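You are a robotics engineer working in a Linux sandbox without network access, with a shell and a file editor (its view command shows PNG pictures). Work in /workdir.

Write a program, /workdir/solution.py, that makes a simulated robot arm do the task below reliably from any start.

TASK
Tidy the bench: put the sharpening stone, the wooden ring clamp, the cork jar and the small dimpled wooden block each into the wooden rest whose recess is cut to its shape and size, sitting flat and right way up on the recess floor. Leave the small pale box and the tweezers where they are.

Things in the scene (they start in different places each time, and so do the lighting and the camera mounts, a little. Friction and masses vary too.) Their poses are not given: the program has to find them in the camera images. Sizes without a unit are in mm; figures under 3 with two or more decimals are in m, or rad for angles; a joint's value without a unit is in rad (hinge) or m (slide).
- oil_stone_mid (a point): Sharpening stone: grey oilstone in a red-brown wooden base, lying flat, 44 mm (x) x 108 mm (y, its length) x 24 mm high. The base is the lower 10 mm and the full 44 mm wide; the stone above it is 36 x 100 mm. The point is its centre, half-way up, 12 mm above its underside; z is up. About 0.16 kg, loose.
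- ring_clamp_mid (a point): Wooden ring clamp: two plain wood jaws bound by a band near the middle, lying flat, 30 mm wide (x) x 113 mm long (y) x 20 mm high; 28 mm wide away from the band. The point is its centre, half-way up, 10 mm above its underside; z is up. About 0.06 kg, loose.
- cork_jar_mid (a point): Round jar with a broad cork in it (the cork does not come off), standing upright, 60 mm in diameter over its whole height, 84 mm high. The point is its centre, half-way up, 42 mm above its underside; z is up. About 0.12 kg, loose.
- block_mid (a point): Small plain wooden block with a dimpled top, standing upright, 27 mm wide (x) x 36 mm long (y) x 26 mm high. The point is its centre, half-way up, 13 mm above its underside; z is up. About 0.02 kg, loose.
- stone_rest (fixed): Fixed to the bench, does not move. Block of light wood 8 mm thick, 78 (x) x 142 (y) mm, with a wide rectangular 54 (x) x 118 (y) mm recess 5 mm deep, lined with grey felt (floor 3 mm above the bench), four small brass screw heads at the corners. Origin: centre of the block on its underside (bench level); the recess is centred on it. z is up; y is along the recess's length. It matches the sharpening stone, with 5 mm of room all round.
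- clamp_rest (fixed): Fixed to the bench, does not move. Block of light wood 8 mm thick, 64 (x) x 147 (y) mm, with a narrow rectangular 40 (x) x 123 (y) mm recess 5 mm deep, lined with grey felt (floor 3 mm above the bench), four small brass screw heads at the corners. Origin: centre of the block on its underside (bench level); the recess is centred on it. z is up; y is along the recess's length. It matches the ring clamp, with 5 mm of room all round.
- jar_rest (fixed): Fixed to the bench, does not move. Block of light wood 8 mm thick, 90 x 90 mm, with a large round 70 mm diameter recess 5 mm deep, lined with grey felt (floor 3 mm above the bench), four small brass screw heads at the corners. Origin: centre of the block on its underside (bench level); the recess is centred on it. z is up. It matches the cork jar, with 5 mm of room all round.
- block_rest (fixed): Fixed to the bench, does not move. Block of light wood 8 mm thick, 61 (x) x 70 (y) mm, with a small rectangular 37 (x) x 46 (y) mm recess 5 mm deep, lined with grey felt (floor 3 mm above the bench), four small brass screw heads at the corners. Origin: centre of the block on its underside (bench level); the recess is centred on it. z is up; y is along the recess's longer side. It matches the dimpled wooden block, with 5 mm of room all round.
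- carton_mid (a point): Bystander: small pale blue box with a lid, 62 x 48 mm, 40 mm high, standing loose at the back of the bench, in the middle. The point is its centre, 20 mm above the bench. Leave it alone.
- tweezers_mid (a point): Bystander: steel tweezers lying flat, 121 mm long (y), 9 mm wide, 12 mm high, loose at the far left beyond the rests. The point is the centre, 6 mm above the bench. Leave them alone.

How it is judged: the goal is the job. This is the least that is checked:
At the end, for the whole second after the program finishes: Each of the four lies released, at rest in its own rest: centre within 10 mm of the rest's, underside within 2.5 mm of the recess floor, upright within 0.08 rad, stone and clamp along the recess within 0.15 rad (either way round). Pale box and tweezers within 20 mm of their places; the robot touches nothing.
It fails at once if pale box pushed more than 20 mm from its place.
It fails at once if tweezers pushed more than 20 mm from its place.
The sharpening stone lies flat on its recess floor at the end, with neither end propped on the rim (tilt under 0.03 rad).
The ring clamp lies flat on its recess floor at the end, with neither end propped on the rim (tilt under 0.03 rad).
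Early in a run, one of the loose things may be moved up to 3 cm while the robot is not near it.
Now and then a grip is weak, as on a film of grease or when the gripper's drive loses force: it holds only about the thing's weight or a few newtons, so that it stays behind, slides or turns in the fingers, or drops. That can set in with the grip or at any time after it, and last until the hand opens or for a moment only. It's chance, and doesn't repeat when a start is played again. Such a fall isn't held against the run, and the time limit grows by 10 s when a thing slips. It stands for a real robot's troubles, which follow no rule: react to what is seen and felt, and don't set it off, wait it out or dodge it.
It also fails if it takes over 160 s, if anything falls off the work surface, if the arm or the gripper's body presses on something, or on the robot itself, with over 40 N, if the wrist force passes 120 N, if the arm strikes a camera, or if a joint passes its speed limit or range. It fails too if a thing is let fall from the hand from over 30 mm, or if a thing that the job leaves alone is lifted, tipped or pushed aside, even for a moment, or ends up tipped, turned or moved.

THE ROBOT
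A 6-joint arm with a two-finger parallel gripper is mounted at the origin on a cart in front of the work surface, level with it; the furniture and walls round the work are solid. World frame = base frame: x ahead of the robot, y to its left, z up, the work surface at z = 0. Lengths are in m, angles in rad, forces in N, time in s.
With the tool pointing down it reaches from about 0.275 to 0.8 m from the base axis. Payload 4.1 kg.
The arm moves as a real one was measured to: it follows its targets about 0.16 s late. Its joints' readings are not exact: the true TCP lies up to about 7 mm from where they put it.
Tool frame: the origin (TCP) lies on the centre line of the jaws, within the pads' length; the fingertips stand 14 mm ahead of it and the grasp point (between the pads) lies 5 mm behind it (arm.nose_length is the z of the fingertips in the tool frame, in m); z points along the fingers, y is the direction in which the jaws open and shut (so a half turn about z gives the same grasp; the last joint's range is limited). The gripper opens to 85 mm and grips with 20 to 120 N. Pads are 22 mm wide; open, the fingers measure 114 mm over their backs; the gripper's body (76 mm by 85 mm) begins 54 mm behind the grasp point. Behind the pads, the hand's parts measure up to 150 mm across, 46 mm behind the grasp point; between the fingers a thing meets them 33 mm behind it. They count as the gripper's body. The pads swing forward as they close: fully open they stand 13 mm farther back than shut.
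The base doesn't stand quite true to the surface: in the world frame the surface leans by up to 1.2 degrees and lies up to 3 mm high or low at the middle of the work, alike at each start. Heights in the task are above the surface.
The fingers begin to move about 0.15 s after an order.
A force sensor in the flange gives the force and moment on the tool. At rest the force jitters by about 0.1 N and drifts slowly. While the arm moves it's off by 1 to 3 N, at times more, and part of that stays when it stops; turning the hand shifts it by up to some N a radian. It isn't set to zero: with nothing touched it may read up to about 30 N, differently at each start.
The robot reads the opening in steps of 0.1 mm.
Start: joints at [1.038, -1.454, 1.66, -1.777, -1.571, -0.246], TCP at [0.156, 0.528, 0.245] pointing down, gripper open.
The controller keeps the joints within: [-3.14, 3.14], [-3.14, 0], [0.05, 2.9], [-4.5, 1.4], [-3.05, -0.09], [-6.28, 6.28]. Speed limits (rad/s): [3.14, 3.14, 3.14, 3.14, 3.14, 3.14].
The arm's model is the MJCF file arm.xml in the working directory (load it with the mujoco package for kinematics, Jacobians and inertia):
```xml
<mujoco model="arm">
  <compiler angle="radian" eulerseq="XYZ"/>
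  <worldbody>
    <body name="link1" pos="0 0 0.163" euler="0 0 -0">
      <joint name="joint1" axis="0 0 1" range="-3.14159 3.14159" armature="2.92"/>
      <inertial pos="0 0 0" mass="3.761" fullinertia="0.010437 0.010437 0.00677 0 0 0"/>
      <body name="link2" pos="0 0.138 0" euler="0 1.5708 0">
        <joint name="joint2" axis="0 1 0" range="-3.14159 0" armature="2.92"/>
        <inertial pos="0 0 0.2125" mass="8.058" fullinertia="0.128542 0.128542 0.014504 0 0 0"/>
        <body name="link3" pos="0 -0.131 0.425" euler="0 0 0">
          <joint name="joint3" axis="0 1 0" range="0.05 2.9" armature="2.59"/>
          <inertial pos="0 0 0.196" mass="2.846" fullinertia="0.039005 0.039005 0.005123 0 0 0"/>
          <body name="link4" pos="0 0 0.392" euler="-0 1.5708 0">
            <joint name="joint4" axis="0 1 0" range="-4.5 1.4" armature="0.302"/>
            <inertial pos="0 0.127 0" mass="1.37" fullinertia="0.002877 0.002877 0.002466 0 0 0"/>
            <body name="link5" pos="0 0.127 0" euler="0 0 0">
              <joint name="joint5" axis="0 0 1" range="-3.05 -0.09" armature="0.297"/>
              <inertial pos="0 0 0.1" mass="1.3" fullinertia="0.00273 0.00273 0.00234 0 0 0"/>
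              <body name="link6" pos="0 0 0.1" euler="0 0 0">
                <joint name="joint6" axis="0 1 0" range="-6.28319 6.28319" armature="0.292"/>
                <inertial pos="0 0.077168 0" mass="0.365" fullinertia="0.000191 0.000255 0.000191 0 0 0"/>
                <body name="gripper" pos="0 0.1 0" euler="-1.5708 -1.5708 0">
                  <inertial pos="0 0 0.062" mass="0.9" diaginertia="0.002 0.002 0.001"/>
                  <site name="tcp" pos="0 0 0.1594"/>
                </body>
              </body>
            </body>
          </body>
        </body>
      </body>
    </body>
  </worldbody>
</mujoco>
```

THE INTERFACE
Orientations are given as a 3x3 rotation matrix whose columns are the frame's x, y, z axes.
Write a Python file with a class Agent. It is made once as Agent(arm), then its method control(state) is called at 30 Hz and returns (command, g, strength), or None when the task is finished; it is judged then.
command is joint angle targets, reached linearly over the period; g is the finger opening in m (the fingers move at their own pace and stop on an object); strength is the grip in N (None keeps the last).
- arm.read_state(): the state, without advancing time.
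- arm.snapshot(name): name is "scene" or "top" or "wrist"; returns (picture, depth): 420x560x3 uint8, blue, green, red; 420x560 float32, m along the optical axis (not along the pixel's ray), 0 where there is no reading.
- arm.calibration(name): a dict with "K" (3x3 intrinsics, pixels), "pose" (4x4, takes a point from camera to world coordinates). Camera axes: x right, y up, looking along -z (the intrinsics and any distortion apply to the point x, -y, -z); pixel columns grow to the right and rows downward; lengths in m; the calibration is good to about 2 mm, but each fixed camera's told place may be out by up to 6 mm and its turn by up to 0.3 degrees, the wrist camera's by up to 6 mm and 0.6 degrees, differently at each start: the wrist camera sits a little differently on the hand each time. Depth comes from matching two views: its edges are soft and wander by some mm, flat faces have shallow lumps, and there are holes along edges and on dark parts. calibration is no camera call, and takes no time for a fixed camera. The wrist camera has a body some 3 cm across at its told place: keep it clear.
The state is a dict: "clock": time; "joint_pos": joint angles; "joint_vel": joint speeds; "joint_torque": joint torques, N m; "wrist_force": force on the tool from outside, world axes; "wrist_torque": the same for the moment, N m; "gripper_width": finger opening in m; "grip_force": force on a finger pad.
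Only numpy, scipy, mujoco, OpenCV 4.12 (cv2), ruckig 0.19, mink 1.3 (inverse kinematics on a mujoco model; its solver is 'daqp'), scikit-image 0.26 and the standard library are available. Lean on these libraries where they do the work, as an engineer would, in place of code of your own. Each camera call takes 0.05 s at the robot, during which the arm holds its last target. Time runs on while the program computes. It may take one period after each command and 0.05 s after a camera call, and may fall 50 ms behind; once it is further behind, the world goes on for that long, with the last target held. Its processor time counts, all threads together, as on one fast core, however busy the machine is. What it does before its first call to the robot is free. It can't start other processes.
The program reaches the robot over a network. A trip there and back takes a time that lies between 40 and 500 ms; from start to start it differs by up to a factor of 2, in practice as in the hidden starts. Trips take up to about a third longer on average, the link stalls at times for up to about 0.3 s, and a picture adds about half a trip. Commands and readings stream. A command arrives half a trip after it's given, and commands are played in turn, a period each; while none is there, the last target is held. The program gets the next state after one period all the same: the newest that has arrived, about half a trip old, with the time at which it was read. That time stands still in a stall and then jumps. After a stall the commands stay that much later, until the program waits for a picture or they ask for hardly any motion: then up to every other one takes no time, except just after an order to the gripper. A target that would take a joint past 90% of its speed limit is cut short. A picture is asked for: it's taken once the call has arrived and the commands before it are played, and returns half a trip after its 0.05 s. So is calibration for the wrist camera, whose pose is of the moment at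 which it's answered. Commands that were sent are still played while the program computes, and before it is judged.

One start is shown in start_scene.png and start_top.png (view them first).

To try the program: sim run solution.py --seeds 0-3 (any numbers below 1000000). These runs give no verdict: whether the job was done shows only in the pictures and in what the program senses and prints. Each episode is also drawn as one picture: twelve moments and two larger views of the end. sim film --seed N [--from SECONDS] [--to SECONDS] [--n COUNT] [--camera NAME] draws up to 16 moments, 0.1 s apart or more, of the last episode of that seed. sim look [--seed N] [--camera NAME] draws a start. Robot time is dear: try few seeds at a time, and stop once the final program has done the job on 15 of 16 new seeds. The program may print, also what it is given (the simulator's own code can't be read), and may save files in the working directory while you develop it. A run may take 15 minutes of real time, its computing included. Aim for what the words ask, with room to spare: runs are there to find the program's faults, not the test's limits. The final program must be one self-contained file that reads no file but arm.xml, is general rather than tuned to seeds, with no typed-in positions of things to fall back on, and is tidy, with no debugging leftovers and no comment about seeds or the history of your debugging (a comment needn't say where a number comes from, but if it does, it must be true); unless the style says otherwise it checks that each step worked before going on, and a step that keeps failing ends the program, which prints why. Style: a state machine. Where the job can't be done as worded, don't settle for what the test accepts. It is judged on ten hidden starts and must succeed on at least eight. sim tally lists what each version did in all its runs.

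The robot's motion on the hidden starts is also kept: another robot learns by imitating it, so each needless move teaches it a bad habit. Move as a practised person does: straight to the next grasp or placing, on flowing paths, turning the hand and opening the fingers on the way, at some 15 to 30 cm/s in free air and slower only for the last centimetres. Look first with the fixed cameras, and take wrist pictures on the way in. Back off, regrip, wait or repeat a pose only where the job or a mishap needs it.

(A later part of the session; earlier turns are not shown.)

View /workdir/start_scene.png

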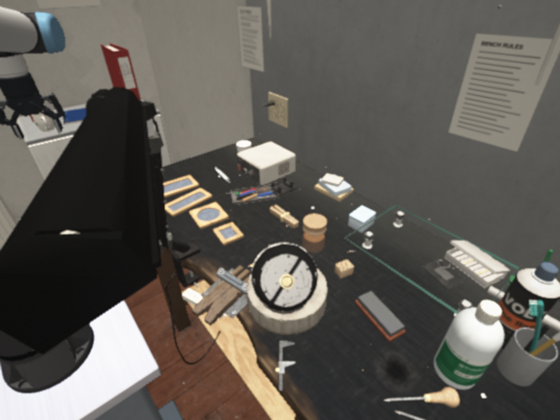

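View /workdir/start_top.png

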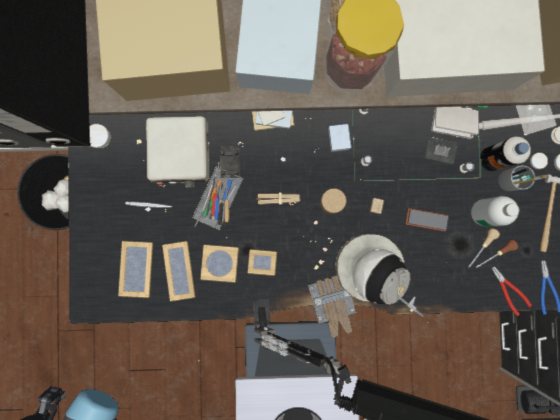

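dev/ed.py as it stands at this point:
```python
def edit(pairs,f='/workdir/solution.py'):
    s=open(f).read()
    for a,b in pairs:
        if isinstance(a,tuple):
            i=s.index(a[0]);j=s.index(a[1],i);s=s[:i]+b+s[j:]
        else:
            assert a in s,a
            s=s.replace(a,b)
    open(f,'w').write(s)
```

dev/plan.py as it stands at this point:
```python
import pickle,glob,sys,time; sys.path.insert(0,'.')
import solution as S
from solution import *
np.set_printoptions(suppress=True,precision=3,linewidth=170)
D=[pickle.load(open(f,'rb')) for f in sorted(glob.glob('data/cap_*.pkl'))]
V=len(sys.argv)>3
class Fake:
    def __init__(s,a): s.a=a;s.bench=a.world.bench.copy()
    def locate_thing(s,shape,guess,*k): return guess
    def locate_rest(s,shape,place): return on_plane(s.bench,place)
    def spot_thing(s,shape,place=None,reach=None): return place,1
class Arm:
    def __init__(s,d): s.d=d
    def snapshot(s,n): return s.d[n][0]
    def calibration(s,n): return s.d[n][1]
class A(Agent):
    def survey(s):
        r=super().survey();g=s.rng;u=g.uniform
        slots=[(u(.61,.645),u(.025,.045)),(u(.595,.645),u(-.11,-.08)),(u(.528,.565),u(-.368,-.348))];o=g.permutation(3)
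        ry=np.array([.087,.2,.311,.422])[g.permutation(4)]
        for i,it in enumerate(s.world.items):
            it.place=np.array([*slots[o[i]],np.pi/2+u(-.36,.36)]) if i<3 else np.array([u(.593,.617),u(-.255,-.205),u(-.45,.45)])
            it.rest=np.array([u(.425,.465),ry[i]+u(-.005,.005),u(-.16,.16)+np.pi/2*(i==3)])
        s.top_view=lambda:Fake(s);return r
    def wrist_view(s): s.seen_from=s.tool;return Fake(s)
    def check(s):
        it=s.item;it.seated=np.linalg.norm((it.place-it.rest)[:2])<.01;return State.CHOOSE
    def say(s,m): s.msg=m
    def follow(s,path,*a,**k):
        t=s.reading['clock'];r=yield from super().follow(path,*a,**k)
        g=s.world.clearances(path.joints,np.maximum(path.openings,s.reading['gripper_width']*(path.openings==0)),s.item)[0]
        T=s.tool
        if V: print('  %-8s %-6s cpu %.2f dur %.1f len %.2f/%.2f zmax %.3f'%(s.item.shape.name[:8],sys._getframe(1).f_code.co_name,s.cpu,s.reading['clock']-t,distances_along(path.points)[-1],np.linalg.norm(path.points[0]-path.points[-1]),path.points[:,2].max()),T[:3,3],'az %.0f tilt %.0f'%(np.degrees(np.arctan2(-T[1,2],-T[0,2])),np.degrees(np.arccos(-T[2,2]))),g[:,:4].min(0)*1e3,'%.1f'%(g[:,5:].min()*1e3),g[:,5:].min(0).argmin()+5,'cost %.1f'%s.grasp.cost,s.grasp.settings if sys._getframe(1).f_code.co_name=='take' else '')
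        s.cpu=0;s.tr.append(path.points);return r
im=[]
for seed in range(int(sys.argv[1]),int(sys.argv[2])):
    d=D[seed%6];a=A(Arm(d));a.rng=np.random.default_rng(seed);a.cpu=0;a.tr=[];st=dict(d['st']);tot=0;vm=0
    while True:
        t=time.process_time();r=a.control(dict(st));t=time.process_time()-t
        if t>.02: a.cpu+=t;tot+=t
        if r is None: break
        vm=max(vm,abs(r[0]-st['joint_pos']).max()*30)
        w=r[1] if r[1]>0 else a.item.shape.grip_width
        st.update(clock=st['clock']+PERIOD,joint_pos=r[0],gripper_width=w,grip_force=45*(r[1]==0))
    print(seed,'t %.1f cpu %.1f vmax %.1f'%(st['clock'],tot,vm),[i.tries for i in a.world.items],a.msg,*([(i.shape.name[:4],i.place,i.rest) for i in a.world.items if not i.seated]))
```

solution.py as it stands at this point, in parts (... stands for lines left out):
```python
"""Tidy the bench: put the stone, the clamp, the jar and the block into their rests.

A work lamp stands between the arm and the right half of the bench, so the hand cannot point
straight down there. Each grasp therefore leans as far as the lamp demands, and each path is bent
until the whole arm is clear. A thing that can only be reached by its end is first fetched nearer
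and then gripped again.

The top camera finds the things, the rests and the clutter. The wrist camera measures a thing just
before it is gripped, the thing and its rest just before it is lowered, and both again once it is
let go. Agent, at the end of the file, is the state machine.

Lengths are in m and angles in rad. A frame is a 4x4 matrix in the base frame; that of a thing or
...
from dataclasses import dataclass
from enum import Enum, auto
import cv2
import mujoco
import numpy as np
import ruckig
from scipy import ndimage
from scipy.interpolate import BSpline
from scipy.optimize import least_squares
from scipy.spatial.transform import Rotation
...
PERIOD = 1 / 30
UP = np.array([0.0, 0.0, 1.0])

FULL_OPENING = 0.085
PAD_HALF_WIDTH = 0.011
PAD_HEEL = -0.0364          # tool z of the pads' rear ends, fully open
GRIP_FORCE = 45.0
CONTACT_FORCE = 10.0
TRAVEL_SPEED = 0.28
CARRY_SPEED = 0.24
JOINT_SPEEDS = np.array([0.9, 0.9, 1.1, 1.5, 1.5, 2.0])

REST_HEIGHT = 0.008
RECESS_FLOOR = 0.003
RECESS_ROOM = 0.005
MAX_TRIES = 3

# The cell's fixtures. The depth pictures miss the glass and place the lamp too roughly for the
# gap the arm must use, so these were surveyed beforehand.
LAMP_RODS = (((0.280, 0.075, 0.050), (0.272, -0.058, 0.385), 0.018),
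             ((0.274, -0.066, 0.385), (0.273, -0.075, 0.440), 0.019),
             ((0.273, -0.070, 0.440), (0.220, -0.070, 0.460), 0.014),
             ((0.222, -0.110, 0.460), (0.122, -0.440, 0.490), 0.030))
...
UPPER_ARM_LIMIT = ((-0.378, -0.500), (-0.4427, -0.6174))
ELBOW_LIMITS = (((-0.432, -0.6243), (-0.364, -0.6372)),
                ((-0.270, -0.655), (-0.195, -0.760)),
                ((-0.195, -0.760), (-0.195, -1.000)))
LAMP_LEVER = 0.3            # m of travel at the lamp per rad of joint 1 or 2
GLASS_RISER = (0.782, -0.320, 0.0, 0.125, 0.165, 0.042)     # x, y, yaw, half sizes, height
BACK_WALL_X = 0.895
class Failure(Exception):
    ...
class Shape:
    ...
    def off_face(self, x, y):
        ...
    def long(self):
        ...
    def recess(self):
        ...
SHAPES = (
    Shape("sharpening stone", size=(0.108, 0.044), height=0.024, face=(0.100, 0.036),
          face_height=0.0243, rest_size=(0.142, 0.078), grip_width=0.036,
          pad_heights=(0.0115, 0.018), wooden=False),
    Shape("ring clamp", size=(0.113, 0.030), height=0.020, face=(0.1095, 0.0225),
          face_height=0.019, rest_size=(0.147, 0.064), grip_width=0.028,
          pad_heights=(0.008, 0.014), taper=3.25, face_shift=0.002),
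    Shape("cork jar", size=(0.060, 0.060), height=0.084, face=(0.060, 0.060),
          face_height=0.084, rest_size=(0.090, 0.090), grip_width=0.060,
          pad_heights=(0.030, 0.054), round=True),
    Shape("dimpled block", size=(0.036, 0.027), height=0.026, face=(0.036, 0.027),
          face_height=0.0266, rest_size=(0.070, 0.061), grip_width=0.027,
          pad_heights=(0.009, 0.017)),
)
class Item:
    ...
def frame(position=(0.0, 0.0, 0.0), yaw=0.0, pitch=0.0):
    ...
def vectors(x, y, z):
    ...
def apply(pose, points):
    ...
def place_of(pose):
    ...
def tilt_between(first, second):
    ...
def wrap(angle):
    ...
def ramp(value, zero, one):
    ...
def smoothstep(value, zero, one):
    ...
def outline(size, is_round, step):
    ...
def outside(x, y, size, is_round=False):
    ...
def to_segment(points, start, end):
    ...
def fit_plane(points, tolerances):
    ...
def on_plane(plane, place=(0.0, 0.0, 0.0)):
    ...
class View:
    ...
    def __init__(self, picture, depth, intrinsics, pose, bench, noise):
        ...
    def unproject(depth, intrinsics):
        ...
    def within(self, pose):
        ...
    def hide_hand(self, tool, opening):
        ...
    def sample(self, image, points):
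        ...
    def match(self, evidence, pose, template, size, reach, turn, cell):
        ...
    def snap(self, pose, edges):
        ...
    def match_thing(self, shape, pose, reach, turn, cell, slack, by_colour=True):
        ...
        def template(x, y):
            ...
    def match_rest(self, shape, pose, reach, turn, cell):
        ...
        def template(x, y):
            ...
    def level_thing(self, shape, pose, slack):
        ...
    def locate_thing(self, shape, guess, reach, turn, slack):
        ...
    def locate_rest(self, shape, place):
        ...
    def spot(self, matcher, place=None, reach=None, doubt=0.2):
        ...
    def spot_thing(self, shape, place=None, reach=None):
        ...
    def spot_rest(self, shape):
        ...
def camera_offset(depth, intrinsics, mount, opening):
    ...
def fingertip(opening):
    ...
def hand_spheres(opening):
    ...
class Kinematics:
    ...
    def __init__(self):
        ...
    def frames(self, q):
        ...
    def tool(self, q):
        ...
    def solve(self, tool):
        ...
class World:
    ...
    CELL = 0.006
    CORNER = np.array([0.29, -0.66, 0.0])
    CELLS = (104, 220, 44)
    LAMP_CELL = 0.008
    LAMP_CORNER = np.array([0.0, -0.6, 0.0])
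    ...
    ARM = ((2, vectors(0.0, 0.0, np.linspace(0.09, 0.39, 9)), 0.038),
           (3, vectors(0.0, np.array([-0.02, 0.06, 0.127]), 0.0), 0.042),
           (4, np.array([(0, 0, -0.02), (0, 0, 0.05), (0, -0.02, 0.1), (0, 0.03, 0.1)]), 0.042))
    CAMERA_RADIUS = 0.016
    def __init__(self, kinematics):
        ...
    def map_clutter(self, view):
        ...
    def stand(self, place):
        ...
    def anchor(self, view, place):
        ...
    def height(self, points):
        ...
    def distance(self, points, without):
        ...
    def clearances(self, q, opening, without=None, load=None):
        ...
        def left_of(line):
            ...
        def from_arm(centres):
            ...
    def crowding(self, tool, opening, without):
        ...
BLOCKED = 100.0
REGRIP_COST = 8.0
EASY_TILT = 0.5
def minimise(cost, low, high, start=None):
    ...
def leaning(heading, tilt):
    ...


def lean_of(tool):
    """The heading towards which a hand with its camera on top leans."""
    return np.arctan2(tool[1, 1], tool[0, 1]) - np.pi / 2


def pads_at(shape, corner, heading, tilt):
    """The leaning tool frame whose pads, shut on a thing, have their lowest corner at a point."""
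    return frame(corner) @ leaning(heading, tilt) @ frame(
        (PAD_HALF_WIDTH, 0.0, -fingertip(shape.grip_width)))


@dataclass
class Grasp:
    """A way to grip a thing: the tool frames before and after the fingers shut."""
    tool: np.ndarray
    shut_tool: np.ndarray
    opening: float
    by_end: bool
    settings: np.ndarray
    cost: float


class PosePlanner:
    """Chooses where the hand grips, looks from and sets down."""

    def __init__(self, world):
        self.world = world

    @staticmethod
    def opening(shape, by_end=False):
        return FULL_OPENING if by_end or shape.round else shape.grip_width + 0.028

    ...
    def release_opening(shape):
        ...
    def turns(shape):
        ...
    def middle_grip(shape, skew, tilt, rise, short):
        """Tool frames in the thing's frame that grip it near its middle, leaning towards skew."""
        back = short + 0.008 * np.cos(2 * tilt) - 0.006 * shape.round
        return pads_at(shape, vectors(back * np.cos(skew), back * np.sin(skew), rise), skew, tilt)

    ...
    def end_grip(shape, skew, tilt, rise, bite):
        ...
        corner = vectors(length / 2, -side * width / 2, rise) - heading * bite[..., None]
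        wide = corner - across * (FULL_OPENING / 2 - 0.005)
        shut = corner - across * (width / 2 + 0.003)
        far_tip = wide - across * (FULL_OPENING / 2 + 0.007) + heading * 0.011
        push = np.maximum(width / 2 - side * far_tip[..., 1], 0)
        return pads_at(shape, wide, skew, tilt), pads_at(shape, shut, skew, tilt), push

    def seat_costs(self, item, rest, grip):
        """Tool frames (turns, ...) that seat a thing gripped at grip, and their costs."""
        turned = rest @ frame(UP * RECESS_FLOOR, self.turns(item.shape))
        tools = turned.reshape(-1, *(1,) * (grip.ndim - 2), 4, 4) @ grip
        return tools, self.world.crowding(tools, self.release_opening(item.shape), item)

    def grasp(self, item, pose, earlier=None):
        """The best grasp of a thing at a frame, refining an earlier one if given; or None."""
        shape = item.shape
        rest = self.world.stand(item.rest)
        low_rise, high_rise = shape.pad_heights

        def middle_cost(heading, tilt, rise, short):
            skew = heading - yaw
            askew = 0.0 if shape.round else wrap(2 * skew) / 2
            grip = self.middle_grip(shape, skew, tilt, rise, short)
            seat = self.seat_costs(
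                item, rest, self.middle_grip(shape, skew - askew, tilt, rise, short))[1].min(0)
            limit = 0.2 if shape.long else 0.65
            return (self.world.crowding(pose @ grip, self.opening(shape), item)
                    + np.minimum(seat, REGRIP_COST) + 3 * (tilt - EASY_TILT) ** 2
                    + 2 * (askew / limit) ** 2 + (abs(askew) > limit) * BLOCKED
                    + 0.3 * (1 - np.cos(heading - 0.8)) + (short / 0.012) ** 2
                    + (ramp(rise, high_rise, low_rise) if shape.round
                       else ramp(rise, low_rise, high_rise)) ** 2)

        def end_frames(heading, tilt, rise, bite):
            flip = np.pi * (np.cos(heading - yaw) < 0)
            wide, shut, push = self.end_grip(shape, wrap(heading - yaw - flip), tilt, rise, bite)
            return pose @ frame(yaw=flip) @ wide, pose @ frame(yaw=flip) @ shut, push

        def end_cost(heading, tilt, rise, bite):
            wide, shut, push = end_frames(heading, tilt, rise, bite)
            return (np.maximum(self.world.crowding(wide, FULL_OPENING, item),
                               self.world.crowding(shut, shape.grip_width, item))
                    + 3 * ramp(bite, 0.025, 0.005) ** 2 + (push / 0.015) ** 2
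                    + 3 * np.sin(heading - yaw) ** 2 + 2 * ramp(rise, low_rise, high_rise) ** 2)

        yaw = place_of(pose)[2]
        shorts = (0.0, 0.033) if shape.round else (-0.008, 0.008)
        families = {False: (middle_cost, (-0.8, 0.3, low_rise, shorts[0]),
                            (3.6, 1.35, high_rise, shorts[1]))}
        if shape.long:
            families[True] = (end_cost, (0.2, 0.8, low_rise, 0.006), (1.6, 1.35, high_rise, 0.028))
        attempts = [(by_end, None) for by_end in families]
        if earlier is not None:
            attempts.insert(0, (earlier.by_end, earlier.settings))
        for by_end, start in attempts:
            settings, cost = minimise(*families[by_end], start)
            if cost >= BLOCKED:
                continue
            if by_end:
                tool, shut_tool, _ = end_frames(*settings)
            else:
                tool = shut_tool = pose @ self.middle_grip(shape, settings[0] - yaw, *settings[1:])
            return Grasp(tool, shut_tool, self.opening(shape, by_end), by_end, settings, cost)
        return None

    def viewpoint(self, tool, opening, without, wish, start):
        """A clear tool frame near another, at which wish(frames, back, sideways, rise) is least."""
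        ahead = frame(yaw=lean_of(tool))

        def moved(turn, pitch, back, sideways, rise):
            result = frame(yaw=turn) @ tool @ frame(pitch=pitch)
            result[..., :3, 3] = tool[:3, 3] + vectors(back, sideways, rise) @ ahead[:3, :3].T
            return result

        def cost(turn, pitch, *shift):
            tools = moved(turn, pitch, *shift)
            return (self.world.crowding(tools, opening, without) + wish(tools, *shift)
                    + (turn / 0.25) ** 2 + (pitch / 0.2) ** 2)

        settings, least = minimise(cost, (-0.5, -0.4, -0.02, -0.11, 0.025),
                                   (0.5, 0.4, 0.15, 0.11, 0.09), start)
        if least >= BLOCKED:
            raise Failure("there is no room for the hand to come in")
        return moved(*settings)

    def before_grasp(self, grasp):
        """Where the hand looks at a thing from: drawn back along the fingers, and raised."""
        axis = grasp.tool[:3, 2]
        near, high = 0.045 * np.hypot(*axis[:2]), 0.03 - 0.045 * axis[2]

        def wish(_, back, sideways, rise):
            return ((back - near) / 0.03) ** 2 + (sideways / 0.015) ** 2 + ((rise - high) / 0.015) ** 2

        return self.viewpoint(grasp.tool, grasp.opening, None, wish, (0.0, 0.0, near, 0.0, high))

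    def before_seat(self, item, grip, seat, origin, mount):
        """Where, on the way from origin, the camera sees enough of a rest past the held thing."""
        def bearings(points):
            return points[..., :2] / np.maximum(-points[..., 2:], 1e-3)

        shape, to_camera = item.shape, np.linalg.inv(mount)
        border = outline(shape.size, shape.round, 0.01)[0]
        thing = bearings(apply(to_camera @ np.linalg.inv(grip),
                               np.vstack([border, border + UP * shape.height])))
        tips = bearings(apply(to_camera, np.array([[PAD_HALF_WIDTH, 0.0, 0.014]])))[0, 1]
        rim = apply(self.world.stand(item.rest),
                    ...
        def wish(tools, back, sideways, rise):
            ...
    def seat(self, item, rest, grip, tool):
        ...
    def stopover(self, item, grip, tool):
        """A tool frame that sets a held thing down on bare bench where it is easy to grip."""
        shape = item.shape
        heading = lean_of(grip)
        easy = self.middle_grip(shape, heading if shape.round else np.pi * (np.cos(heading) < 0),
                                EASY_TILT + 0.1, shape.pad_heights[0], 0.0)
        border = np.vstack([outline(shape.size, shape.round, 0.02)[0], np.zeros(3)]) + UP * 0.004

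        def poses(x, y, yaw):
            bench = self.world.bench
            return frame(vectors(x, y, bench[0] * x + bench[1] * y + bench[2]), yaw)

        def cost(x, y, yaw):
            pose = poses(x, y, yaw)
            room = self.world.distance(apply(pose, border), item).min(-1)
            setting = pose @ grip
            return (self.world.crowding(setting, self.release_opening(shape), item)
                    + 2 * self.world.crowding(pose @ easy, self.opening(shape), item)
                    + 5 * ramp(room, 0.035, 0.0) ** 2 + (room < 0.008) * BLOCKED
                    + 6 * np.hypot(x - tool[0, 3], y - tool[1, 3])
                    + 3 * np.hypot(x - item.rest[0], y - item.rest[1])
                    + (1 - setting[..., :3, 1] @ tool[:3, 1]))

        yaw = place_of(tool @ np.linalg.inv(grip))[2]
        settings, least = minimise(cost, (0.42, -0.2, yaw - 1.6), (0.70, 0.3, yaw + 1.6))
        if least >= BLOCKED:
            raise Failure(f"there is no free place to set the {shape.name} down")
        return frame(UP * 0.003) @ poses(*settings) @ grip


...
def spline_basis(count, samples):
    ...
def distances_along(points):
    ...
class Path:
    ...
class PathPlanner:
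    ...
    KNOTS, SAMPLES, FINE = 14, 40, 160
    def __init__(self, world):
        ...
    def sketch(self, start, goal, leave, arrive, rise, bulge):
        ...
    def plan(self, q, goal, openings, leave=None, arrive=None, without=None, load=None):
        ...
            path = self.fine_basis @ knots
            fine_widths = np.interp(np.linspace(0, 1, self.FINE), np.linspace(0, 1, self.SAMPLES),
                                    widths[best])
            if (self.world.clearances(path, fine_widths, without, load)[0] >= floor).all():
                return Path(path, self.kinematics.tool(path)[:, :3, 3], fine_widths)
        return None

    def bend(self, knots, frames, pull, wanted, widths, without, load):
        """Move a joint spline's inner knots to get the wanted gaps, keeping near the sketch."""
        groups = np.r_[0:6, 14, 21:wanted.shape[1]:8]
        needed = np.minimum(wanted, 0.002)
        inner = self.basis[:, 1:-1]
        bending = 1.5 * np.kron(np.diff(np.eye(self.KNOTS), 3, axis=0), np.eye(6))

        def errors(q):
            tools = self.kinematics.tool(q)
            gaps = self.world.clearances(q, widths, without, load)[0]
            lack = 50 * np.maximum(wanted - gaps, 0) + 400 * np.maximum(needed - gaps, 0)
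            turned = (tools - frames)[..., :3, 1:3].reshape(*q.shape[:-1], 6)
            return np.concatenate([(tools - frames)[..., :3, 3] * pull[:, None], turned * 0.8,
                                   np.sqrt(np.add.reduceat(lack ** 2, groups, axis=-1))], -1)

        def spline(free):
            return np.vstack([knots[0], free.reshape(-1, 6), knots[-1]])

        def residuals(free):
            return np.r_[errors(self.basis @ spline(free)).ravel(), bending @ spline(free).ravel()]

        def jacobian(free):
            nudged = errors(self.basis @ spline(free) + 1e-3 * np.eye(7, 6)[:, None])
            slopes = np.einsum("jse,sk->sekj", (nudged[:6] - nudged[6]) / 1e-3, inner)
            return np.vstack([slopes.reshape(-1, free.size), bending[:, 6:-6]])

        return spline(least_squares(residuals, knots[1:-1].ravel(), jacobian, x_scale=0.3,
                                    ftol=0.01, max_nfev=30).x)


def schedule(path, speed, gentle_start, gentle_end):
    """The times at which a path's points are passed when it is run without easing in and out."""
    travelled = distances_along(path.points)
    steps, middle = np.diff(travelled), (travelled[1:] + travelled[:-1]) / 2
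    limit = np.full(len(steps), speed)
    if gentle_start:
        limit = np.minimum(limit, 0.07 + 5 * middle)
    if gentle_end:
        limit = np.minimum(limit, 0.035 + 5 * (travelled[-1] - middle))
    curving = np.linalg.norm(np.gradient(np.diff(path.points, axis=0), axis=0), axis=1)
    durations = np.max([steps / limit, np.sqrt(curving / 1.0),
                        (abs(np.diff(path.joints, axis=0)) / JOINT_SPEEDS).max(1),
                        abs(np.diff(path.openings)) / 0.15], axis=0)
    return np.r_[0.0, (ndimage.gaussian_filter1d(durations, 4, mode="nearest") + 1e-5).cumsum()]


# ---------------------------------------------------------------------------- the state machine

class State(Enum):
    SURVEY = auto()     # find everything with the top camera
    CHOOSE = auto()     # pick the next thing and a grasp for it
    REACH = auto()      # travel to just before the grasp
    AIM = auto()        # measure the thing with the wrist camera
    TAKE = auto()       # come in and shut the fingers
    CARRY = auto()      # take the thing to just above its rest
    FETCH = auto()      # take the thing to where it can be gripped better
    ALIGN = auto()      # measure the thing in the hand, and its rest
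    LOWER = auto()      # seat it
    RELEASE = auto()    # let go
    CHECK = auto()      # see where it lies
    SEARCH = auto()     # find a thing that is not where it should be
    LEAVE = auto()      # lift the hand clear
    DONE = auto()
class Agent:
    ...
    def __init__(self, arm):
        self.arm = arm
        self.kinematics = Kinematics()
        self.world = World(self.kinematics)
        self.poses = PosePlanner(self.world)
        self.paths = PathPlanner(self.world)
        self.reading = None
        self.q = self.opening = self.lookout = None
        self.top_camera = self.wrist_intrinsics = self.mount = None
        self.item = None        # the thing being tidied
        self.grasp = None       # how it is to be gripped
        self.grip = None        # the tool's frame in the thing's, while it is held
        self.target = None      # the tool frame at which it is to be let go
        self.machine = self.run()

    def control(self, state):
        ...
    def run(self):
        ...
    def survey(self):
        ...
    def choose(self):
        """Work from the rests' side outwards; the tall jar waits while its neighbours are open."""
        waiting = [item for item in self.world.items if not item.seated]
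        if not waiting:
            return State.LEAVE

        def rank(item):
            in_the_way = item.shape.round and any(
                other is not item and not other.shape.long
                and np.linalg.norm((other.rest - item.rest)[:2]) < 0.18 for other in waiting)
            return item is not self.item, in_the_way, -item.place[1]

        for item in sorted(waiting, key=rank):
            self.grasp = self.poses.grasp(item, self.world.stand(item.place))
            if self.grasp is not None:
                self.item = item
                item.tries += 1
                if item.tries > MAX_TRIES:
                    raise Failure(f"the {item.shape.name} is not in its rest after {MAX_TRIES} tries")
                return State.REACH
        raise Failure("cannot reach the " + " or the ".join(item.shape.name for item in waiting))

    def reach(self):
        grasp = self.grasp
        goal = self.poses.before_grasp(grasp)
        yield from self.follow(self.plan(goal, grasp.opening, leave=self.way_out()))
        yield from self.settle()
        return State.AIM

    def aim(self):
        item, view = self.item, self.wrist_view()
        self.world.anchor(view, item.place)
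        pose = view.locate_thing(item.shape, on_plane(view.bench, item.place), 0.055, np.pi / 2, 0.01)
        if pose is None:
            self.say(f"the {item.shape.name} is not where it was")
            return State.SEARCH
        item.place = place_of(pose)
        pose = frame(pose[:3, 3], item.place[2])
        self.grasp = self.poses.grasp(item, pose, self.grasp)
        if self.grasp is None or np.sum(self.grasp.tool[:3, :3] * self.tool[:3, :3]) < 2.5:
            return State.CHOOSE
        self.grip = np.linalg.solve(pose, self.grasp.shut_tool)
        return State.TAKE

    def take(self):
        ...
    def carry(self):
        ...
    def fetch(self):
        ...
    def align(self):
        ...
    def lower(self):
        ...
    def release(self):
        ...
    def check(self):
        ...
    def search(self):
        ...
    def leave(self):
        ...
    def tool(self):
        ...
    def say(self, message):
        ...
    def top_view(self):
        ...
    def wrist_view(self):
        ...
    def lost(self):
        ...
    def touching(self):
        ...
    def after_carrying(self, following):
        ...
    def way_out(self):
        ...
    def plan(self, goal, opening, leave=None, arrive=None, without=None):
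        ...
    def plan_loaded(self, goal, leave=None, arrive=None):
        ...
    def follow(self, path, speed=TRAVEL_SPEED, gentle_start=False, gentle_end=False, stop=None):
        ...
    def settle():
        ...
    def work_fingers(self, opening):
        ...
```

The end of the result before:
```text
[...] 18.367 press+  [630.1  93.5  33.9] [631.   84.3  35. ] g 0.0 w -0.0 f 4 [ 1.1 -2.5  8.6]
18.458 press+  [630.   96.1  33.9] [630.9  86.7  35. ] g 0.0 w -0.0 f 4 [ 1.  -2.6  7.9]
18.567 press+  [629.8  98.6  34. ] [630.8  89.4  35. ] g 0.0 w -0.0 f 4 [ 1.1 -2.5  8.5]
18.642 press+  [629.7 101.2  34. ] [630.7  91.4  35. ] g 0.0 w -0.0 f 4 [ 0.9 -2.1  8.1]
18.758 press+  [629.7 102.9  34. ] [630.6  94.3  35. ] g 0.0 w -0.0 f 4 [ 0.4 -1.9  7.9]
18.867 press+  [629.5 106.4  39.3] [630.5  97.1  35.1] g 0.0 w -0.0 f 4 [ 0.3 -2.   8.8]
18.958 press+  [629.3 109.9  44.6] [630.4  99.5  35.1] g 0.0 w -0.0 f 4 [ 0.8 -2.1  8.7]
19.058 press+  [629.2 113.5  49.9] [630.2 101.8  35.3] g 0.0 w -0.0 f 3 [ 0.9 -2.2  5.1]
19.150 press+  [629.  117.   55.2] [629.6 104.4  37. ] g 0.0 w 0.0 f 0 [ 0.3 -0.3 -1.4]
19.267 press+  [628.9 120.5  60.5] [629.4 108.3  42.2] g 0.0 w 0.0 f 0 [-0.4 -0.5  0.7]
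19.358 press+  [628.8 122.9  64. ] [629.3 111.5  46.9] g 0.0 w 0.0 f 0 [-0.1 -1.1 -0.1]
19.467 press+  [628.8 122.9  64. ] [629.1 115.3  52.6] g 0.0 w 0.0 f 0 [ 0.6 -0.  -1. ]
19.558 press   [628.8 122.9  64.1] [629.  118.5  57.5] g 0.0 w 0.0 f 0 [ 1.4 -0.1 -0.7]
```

```bash
cd /workdir && export OMP_NUM_THREADS=1 OPENBLAS_NUM_THREADS=1 && cat > dev/map.py <<'E'
import pickle,glob,sys; sys.path.insert(0,'.')
from solution import *
d=pickle.load(open(sorted(glob.glob('data/cap_*.pkl'))[1],'rb'))
class Arm:
    def snapshot(s,n): return d[n][0]
    def calibration(s,n): return d[n][1]
a=Agent(Arm());a.reading=d['st'];a.survey()
for it in a.world.items: it.place=it.rest.copy();it.seated=True
for it in a.world.items[:2]:
  for az in (30,50,70,90,110):
    print(it.shape.name,az)
    for x in (.64,.60,.56,.52):
        row=[]
        for y in (-.12,-.16,-.2,-.24,-.28,-.32):
            it.place=np.array([x,y,np.radians(az)]);it.seated=False
            g=a.poses.grasp(it,a.world.stand(it.place))
            row.append('   --    ' if g is None or g.by_end else '%4.1f t%2.0f '%(g.cost,np.degrees(g.settings[1])))
        print('  ',x,*row)
  it.place=it.rest.copy();it.seated=True
E
python dev/map.py
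```

```text
sharpening stone 30
   0.64  2.7 t41     --        --        --        --        --    
   0.6  1.1 t48   2.5 t54   2.4 t54   2.4 t53   2.6 t52   4.6 t56 
   0.56  1.0 t57   1.6 t59   2.3 t60   2.2 t59   2.2 t59   3.5 t60 
   0.52  1.5 t63   3.2 t67     --        --      3.6 t67   4.4 t67 
sharpening stone 50
   0.64  1.3 t41     --        --        --        --        --    
   0.6  0.5 t46   3.6 t51   5.2 t60   6.1 t60   5.8 t60   6.0 t57 
   0.56  0.6 t47   1.6 t59   3.0 t66   5.4 t67   5.6 t66   5.5 t66 
   0.52  1.0 t53   6.1 t72     --        --        --      7.5 t72 
sharpening stone 70
   0.64  0.4 t37     --        --        --        --        --    
   0.6  0.5 t45   1.5 t51   4.5 t58     --        --        --    
   0.56  0.8 t53   1.8 t57   2.7 t64   5.5 t75     --        --    
   0.52  2.0 t54     --        --        --        --        --    
sharpening stone 90
   0.64  0.6 t45   5.5 t62     --        --        --        --    
   0.6  0.9 t53   1.4 t58   2.9 t60   6.0 t66     --        --    
   0.56  1.2 t58   2.7 t62   5.0 t64     --        --        --    
   0.52  3.4 t56     --        --        --        --        --    
sharpening stone 110
   0.64  1.0 t54   2.8 t58     --        --        --        --    
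   0.6  1.4 t61   1.9 t62   5.4 t63     --        --        --    
   0.56  1.9 t65   6.1 t65     --        --        --        --    
   0.52    --        --        --        --        --        --    
ring clamp 30
   0.64  2.4 t43     --        --        --        --        --    
   0.6  1.5 t47   2.8 t53   2.8 t53   2.8 t53   2.9 t52   4.7 t54 
   0.56  1.6 t56   2.1 t60   3.0 t59   2.9 t59   2.9 t59   4.2 t61 
   0.52  2.0 t63   4.6 t64     --        --      4.5 t63  12.3 t66 
ring clamp 50
   0.64  1.6 t41     --        --        --        --        --    
   0.6  1.0 t45   3.9 t56   5.0 t60     --      6.0 t58   5.6 t59 
   0.56  1.1 t48   2.0 t59   3.7 t64   6.9 t64   6.7 t63   6.3 t64 
   0.52  1.4 t53     --        --        --        --        --    
ring clamp 70
   0.64  0.9 t37     --        --        --        --        --    
   0.6  1.0 t44   1.7 t49   4.4 t59     --        --        --    
   0.56  1.3 t52   2.0 t57   3.1 t63  12.6 t75     --        --    
   0.52  2.5 t55     --        --        --        --        --    
ring clamp 90
   0.64  1.1 t44     --        --        --        --        --    
   0.6  1.4 t51   1.7 t58   3.6 t62     --        --        --    
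   0.56  1.7 t57   3.0 t62   5.6 t63     --        --        --    
   0.52  3.8 t57     --        --        --        --        --    
ring clamp 110
   0.64  1.5 t53   3.4 t55     --        --        --        --    
   0.6  1.9 t59   2.4 t61   6.0 t63     --        --        --    
   0.56  2.6 t62   5.9 t63     --        --        --        --    
   0.52    --        --        --        --        --        --
```

```bash
cd /workdir && cp solution.py dev/sol_endgrip.py && cat > /tmp/e.py <<'E'
import sys; sys.path.insert(0,'/workdir/dev')
from ed import edit
edit([
('''until the whole arm is clear. A thing that can only be reached by its end is first fetched nearer
and then gripped again.''','''until the whole arm is clear. A long thing whose middle is out of reach is first slid nearer under
the fingertips.'''),
('CARRY_SPEED = 0.24\n','CARRY_SPEED = 0.24\nSLIDE_SPEED = 0.16\n'),
('CONTACT_FORCE = 10.0\n','CONTACT_FORCE = 10.0\nPRESS_FORCE = 10.0\nPRESS_GAIN = 0.00035        # m/s that the fingertips sink per N they press too lightly\n'),
('MAX_TRIES = 3','MAX_TRIES = 6'),
(('def pads_at(','class PosePlanner'),'''def pads_at(corner, heading, tilt, opening):
    """The leaning tool frame whose pads have their lowest edge centred on a point."""
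    return frame(corner) @ leaning(heading, tilt) @ frame((PAD_HALF_WIDTH, 0.0, -fingertip(opening)))


@dataclass
class Grasp:
    """A way to take hold of a thing: a grip, or a press with the shut fingers and a pull."""
    tool: np.ndarray
    settings: np.ndarray
    cost: float
    pull: np.ndarray = None


'''),
('''    def opening(shape, by_end=False):
        return FULL_OPENING if by_end or shape.round else shape.grip_width + 0.028''','''    def opening(shape):
        return FULL_OPENING if shape.round else shape.grip_width + 0.028'''),
(('        return pads_at(shape, vectors(back','    def seat_costs'),'''        corner = vectors(back * np.cos(skew), back * np.sin(skew), rise)
        return pads_at(corner, skew, tilt, shape.grip_width)

    def standing(self, x, y, yaw):
        """Upright frames at the bench's height."""
        return frame(vectors(x, y, vectors(x, y, 1.0) @ self.world.bench), yaw)

    def room(self, item, poses):
        """How far a thing at each of some frames is from everything else on the bench."""
        border = np.vstack([outline(item.shape.size, item.shape.round, 0.02)[0], np.zeros(3)])
        return self.world.distance(apply(poses, border + UP * 0.004), item).min(-1)

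'''),
('        def middle_cost(','        def cost('),
(('        def end_frames','    def viewpoint'),'''        yaw = place_of(pose)[2]
        shorts = (0.0, 0.033) if shape.round else (-0.008, 0.008)
        for start in (None,) if earlier is None else (earlier.settings, None):
            settings, least = minimise(cost, (-0.8, 0.3, low_rise, shorts[0]),
                                       (3.6, 1.35, high_rise, shorts[1]), start)
            if least < BLOCKED:
                tool = pose @ self.middle_grip(shape, settings[0] - yaw, *settings[1:])
                return Grasp(tool, settings, least)
        return None

    def slide(self, item, pose):
        """A press on a long thing's left end and a pull to where it can be gripped; or None."""
        shape = item.shape
        pose = pose @ frame(yaw=np.pi * (pose[1, 0] < 0))
        x, y, yaw = place_of(pose)
        start = self.standing(x, y, yaw)

        def end_cost(bearing, distance, tilt):
            def pulled(share, turned):
                ahead = distance * share
                return self.standing(x + ahead * np.cos(bearing), y + ahead * np.sin(bearing), turned)

            grip = self.middle_grip(shape, 0.0, tilt, shape.pad_heights[0], 0.0)
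            ends = pulled(1.0, np.array([yaw + 0 * bearing, bearing]))      # it may trail round
            room = self.room(item, pulled(np.linspace(0.25, 1, 4)[:, None], bearing)).min(0)
            return (self.world.crowding(ends @ grip, self.opening(shape), item).max(0)
                    + 3 * (tilt - EASY_TILT) ** 2 + 3 * ramp(room, 0.025, 0.0) ** 2
                    + (room < 0.003) * BLOCKED + 12 * distance + (bearing - yaw) ** 2)

        (bearing, distance, _), least = minimise(end_cost, (yaw - 1.1, 0.03, 0.4),
                                                 (yaw + 1.1, 0.28, 1.2))
        if least >= BLOCKED:
            return None
        pull = (self.standing(x + distance * np.cos(bearing), y + distance * np.sin(bearing), yaw)
                - start)[:3, 3]

        def presses(heading, tilt, inset):
            spot = vectors(shape.size[0] / 2 - inset, 0.0, shape.face_height)
            return pose @ pads_at(spot, heading - yaw, tilt, 0.0)

        def press_cost(heading, tilt, inset):
            tools = frame(np.linspace(0, 1, 5)[:, None, None] * pull) @ presses(heading, tilt, inset)
            return (self.world.crowding(tools, 0.0, item).max(0) + (tilt - EASY_TILT) ** 2
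                    + (heading - bearing) ** 2 + ((inset - 0.024) / 0.008) ** 2)

        settings, least = minimise(press_cost, (0.2, 0.4, 0.014), (2.2, 1.4, 0.03))
        return Grasp(presses(*settings), settings, least, pull) if least < BLOCKED else None

    def take_hold(self, item, pose, earlier=None):
        """A grip if there is one, else a slide if the thing's shape allows it; or None."""
        if earlier is not None and earlier.pull is not None:
            return self.slide(item, pose) or self.grasp(item, pose)
        grasp = self.grasp(item, pose, earlier)
        return self.slide(item, pose) if grasp is None and item.shape.long else grasp

'''),
('''    def before_grasp(self, grasp):''','''    def before_grasp(self, grasp, opening):'''),
('self.viewpoint(grasp.tool, grasp.opening, None,','self.viewpoint(grasp.tool, opening, None,'),
(('        border = np.vstack([outline(shape.size, shape.round, 0.02)[0], np.zeros(3)]) + UP','            setting = pose @ grip'),'''
        def cost(x, y, yaw):
            pose = self.standing(x, y, yaw)
            room = self.room(item, pose)
'''),
('frame(UP * 0.003) @ poses(*settings) @ grip','frame(UP * 0.003) @ self.standing(*settings) @ grip'),
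('''    TAKE = auto() ''','''    SLIDE = auto()      # press on its end and pull it within reach
    TAKE = auto() '''),
('self.grasp = self.poses.grasp(item, self.world.stand(item.place))','self.grasp = self.poses.take_hold(item, self.world.stand(item.place))'),
('''        grasp = self.grasp
        goal = self.poses.before_grasp(grasp)
        yield from self.follow(self.plan(goal, grasp.opening, leave=self.way_out()))''','''        opening = self.poses.opening(self.item.shape)
        goal = self.poses.before_grasp(self.grasp, opening)
        yield from self.follow(self.plan(goal, opening, leave=self.way_out()))'''),
('self.grasp = self.poses.grasp(item, pose, self.grasp)','self.grasp = self.poses.take_hold(item, pose, self.grasp)'),
(('        self.grip = np.linalg.solve(pose, self.grasp.shut_tool)','    def carry'),'''        self.grip = np.linalg.solve(pose, self.grasp.tool)
        return State.TAKE if self.grasp.pull is None else State.SLIDE

    def slide(self):
        item, grasp = self.item, self.grasp
        path = self.plan(grasp.tool, 0.0, arrive=UP * 0.014, without=item)
        unloaded = self.reading["wrist_force"].copy()
        yield from self.follow(path, gentle_end=True, stop=self.touching())
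        path, depth = self.paths.straight(self.q, grasp.pull), 0.0

        def load():
            return self.reading["wrist_force"] - unloaded

        def press(q):
            nonlocal depth
            depth = min(depth + PRESS_GAIN * (PRESS_FORCE - load()[2]) * PERIOD, 0.008)
            self.q = q + wrap(self.kinematics.solve(frame(-UP * depth) @ self.kinematics.tool(q)) - q)

        while load()[2] < PRESS_FORCE / 2:
            if depth >= 0.008:
                self.say(f"the fingertips do not meet the {item.shape.name}")
                return State.SEARCH
            press(path.joints[0])
            yield
        for _ in self.follow(path, SLIDE_SPEED,
                             stop=lambda: np.hypot(*load()[:2]) > 2 * PRESS_FORCE):
            press(self.q)
            yield
        item.place = place_of(self.tool @ np.linalg.inv(self.grip))
        return State.CHOOSE

    def take(self):
        item, grasp = self.item, self.grasp
        way_in = (UP * (not item.shape.round) - grasp.tool[:3, 2]) * 0.014
        path = self.plan(grasp.tool, self.opening, arrive=way_in, without=item)
        if not (yield from self.follow(path, gentle_end=True, stop=self.touching())):
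            self.say(f"touched something on the way to the {item.shape.name}")
            return State.SEARCH
        yield from self.work_fingers(0.0)
        if self.lost():
            self.say(f"the fingers shut without the {item.shape.name}")
            return State.SEARCH
        if not item.shape.round:    # the pads have turned it square to themselves
            self.grip = frame(yaw=-wrap(2 * lean_of(self.grip)) / 2) @ self.grip
        self.target = self.poses.seat(item, self.world.stand(item.rest), self.grip, self.tool)
        return State.FETCH if self.target is None else State.CARRY

'''),
('''    def bend(self''','''    def straight(self, q, shift):
        """The path that shifts the tool in a line, fingers shut."""
        frames = frame(np.outer(np.linspace(0, 1, self.FINE), shift)) @ self.kinematics.tool(q)
        return Path(q + wrap(self.kinematics.solve(frames) - q), frames[:, :3, 3], np.zeros(self.FINE))

    def bend(self'''),
('''        self.item = None        # the thing being''','''        self.seen_from = None   # the tool's frame at the last wrist picture
        self.item = None        # the thing being'''),
])
E
python /tmp/e.py && python - <<'E'
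import re
s=open('/workdir/dev/plan.py').read()
s=s.replace("        w=r[1] if r[1]>0 else a.item.shape.grip_width\n","        w=r[1] if r[1]>0 else a.item.shape.grip_width\n        if a.grasp.pull is not None: w=r[1];st['wrist_force']=d['st']['wrist_force']+UP*np.clip((a.grasp.tool[2,3]-a.tool[2,3])*6000,0,10)\n")
s=s.replace("co_name=='take'","co_name in('take','slide')")
open('/workdir/dev/plan.py','w').write(s)
E
export OMP_NUM_THREADS=1 OPENBLAS_NUM_THREADS=1; nproc; for i in 0 12 24 36; do python dev/plan.py $i $((i+12)) & done; wait;  python dev/plan.py 1 2 v
```

```text
1
0 t 36.8 cpu 8.0 vmax 1.7 [1, 2, 1, 1] all four things are in their rests
1 t 36.0 cpu 8.4 vmax 2.0 [2, 1, 1, 1] all four things are in their rests
2 t 38.3 cpu 10.1 vmax 1.8 [2, 1, 1, 1] all four things are in their rests
3 t 31.8 cpu 7.5 vmax 2.0 [1, 1, 1, 1] all four things are in their rests
4 t 32.4 cpu 6.9 vmax 2.0 [1, 1, 1, 1] all four things are in their rests
5 t 23.6 cpu 5.5 vmax 1.5 [1, 0, 1, 1] stopped in CHOOSE: cannot reach the ring clamp ('ring', array([ 0.53 , -0.36 ,  1.912]), array([ 0.461,  0.09 , -0.034]))
6 t 32.1 cpu 7.2 vmax 1.6 [1, 1, 1, 1] all four things are in their rests
7 t 37.7 cpu 9.9 vmax 1.5 [1, 2, 1, 1] all four things are in their rests
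8 t 33.2 cpu 8.4 vmax 1.5 [1, 1, 1, 1] all four things are in their rests
9 t 37.3 cpu 9.3 vmax 1.7 [1, 2, 1, 1] all four things are in their rests
10 t 37.5 cpu 8.3 vmax 2.0 [1, 2, 1, 1] all four things are in their rests
11 t 36.2 cpu 7.7 vmax 1.5 [1, 2, 1, 1] all four things are in their rests
24 t 31.6 cpu 6.5 vmax 2.0 [1, 1, 1, 1] all four things are in their rests
25 t 36.1 cpu 8.5 vmax 2.0 [2, 1, 1, 1] all four things are in their rests
26 t 36.1 cpu 10.0 vmax 1.5 [1, 2, 1, 1] all four things are in their rests
27 t 33.4 cpu 7.8 vmax 1.8 [1, 1, 1, 1] all four things are in their rests
28 t 36.6 cpu 8.3 vmax 2.0 [1, 2, 1, 1] all four things are in their rests
29 t 31.6 cpu 6.8 vmax 2.0 [1, 1, 1, 1] all four things are in their rests
30 t 35.3 cpu 8.5 vmax 1.6 [1, 2, 1, 1] all four things are in their rests
31 t 35.4 cpu 7.6 vmax 2.0 [1, 2, 1, 1] all four things are in their rests
32 t 37.5 cpu 9.6 vmax 1.7 [2, 1, 1, 1] all four things are in their rests
33 t 36.2 cpu 8.7 vmax 1.5 [1, 2, 1, 1] all four things are in their rests
34 t 35.4 cpu 7.6 vmax 1.5 [1, 2, 1, 1] all four things are in their rests
35 t 35.7 cpu 8.7 vmax 2.0 [2, 1, 1, 1] all four things are in their rests
36 t 37.3 cpu 7.7 vmax 2.0 [1, 2, 1, 1] all four things are in their rests
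37 t 35.7 cpu 8.2 vmax 1.5 [2, 1, 1, 1] all four things are in their rests
38 t 32.7 cpu 8.0 vmax 1.5 [1, 1, 1, 1] all four things are in their rests
39 t 35.6 cpu 8.9 vmax 1.9 [1, 2, 1, 1] all four things are in their rests
40 t 35.6 cpu 8.7 vmax 1.5 [1, 2, 1, 1] all four things are in their rests
41 t 37.5 cpu 8.7 vmax 2.0 [2, 1, 1, 1] all four things are in their rests
42 t 30.2 cpu 10.1 vmax 1.6 [1, 2, 1, 1] stopped in CARRY: there is no clear path for the ring clamp ('ring', array([ 0.604, -0.145,  1.53 ]), array([ 0.434,  0.423, -0.14 ]))
43 t 35.8 cpu 8.4 vmax 1.9 [2, 1, 1, 1] all four things are in their rests
44 t 37.9 cpu 9.8 vmax 1.8 [1, 2, 1, 1] all four things are in their rests
45 t 32.9 cpu 7.3 vmax 1.5 [1, 1, 1, 1] all four things are in their rests
46 t 36.2 cpu 8.6 vmax 2.0 [2, 1, 1, 1] all four things are in their rests
47 t 36.5 cpu 8.1 vmax 1.8 [2, 1, 1, 1] all four things are in their rests
12 t 31.7 cpu 6.3 vmax 1.6 [1, 1, 1, 1] all four things are in their rests
13 t 31.6 cpu 7.0 vmax 2.0 [1, 1, 1, 1] all four things are in their rests
14 t 36.7 cpu 9.9 vmax 1.9 [1, 2, 1, 1] all four things are in their rests
15 t 38.7 cpu 10.6 vmax 1.9 [2, 1, 1, 1] all four things are in their rests
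16 t 31.8 cpu 6.4 vmax 1.7 [1, 1, 1, 1] all four things are in their rests
17 t 36.8 cpu 9.3 vmax 2.0 [2, 1, 1, 1] all four things are in their rests
18 t 36.0 cpu 8.6 vmax 1.9 [2, 1, 1, 1] all four things are in their rests
19 t 37.0 cpu 8.6 vmax 1.7 [1, 2, 1, 1] all four things are in their rests
20 t 35.9 cpu 10.6 vmax 2.0 [1, 2, 1, 1] all four things are in their rests
21 t 37.4 cpu 8.4 vmax 1.9 [2, 1, 1, 1] all four things are in their rests
22 t 36.6 cpu 8.4 vmax 1.5 [2, 1, 1, 1] all four things are in their rests
23 t 36.3 cpu 8.0 vmax 2.0 [2, 1, 1, 1] all four things are in their rests
  cork jar reach  cpu 1.53 dur 2.9 len 0.68/0.68 zmax 0.245 [0.638 0.059 0.129] az 55 tilt 33 [172.037  73.836  54.666  76.336] 72.0 5 cost 0.0 
  cork jar take   cpu 0.20 dur 1.0 len 0.07/0.07 zmax 0.129 [0.623 0.039 0.062] az 46 tilt 29 [154.039  54.384  54.666  76.336] 50.6 5 cost 0.0 [0.796 0.5   0.054 0.   ]
  cork jar carry  cpu 0.20 dur 1.4 len 0.18/0.16 zmax 0.092 [0.469 0.076 0.09 ] az 43 tilt 28 [154.039  54.384  62.127  79.81 ] 43.0 5 cost 0.0 
  cork jar lower  cpu 0.04 dur 1.0 len 0.06/0.05 zmax 0.090 [0.428 0.079 0.065] az 43 tilt 28 [216.283  70.648  65.223  81.114] 40.9 8 cost 0.0 
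  ring cla reach  cpu 0.55 dur 1.7 len 0.25/0.21 zmax 0.114 [ 0.595 -0.047  0.084] az 102 tilt 45 [182.222  57.078  44.883  58.77 ] 8.1 23 cost 1.2 
  ring cla take   cpu 0.14 dur 1.0 len 0.07/0.07 zmax 0.084 [ 0.602 -0.079  0.022] az 102 tilt 46 [147.613  40.517  68.13   58.824] 11.0 5 cost 1.2 [1.775 0.8   0.01  0.001]
  ring cla carry  cpu 0.45 dur 2.7 len 0.50/0.47 zmax 0.078 [0.408 0.353 0.059] az 174 tilt 46 [147.613  40.517  72.188  57.9  ] 11.0 5 cost 1.2 
  ring cla lower  cpu 0.04 dur 1.1 len 0.09/0.08 zmax 0.059 [0.435 0.422 0.029] az 174 tilt 46 [372.487 272.322 112.931  69.033] 7.1 22 cost 1.2 
  dimpled  reach  cpu 0.54 dur 3.1 len 0.70/0.67 zmax 0.083 [ 0.633 -0.22   0.083] az 18 tilt 48 [12.103  6.473 27.803 58.65 ] 8.7 22 cost 1.6 
  dimpled  take   cpu 0.48 dur 1.0 len 0.07/0.07 zmax 0.083 [ 0.599 -0.231  0.023] az 17 tilt 49 [ 9.589  9.812 52.551 73.674] 11.0 36 cost 1.5 [ 0.288  0.847  0.013 -0.003]
  dimpled  carry  cpu 0.45 dur 3.2 len 0.61/0.59 zmax 0.057 [0.467 0.341 0.056] az 90 tilt 44 [ 9.589  9.621 40.83  69.142] 10.5 36 cost 1.5 
  dimpled  lower  cpu 0.04 dur 0.9 len 0.05/0.04 zmax 0.056 [0.463 0.312 0.031] az 91 tilt 48 [319.643 246.906  35.394  66.048] 9.7 22 cost 1.5 
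  sharpeni reach  cpu 1.05 dur 3.0 len 0.66/0.63 zmax 0.097 [ 0.59 -0.3   0.08] az 36 tilt 66 [13.39   7.362 13.572 50.839] 8.9 22 cost 2.1 
  sharpeni slide  cpu 0.71 dur 1.4 len 0.07/0.06 zmax 0.080 [ 0.557 -0.325  0.031] az 37 tilt 66 [ 3.776  4.846  9.669 48.037] 10.0 44 cost 2.1 [0.642 1.153 0.023]
  sharpeni slide  cpu 0.00 dur 2.0 len 0.24/0.24 zmax 0.033 [ 0.621 -0.097  0.03 ] az 37 tilt 66 [ 3.775  4.847  9.67  49.442] 3.9 36 cost 2.1 [0.642 1.153 0.023]
  sharpeni reach  cpu 0.36 dur 1.5 len 0.06/0.06 zmax 0.085 [ 0.616 -0.098  0.085] az 71 tilt 45 [63.519 30.704 22.577 58.181] 17.1 5 cost 0.5 
  sharpeni take   cpu 0.15 dur 1.0 len 0.07/0.07 zmax 0.085 [ 0.605 -0.129  0.023] az 70 tilt 45 [118.272  16.522  33.739  59.145] 11.4 5 cost 0.5 [1.229 0.789 0.013 0.001]
  sharpeni carry  cpu 0.51 dur 2.1 len 0.34/0.31 zmax 0.062 [0.494 0.158 0.054] az -3 tilt 44 [118.272  16.522  30.832  57.622] 12.1 5 cost 0.5 
  sharpeni lower  cpu 0.04 dur 1.0 len 0.07/0.06 zmax 0.054 [0.457 0.2   0.029] az -4 tilt 45 [161.724  62.861  79.393  86.037] 9.5 22 cost 0.5 
  sharpeni leave  cpu 0.61 dur 0.9 len 0.07/0.07 zmax 0.091 [0.483 0.198 0.091] az -4 tilt 45 [180.613  80.384  79.68   86.037] 12.7 22 cost 0.5 
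1 t 36.0 cpu 8.1 vmax 2.0 [2, 1, 1, 1] all four things are in their rests
```

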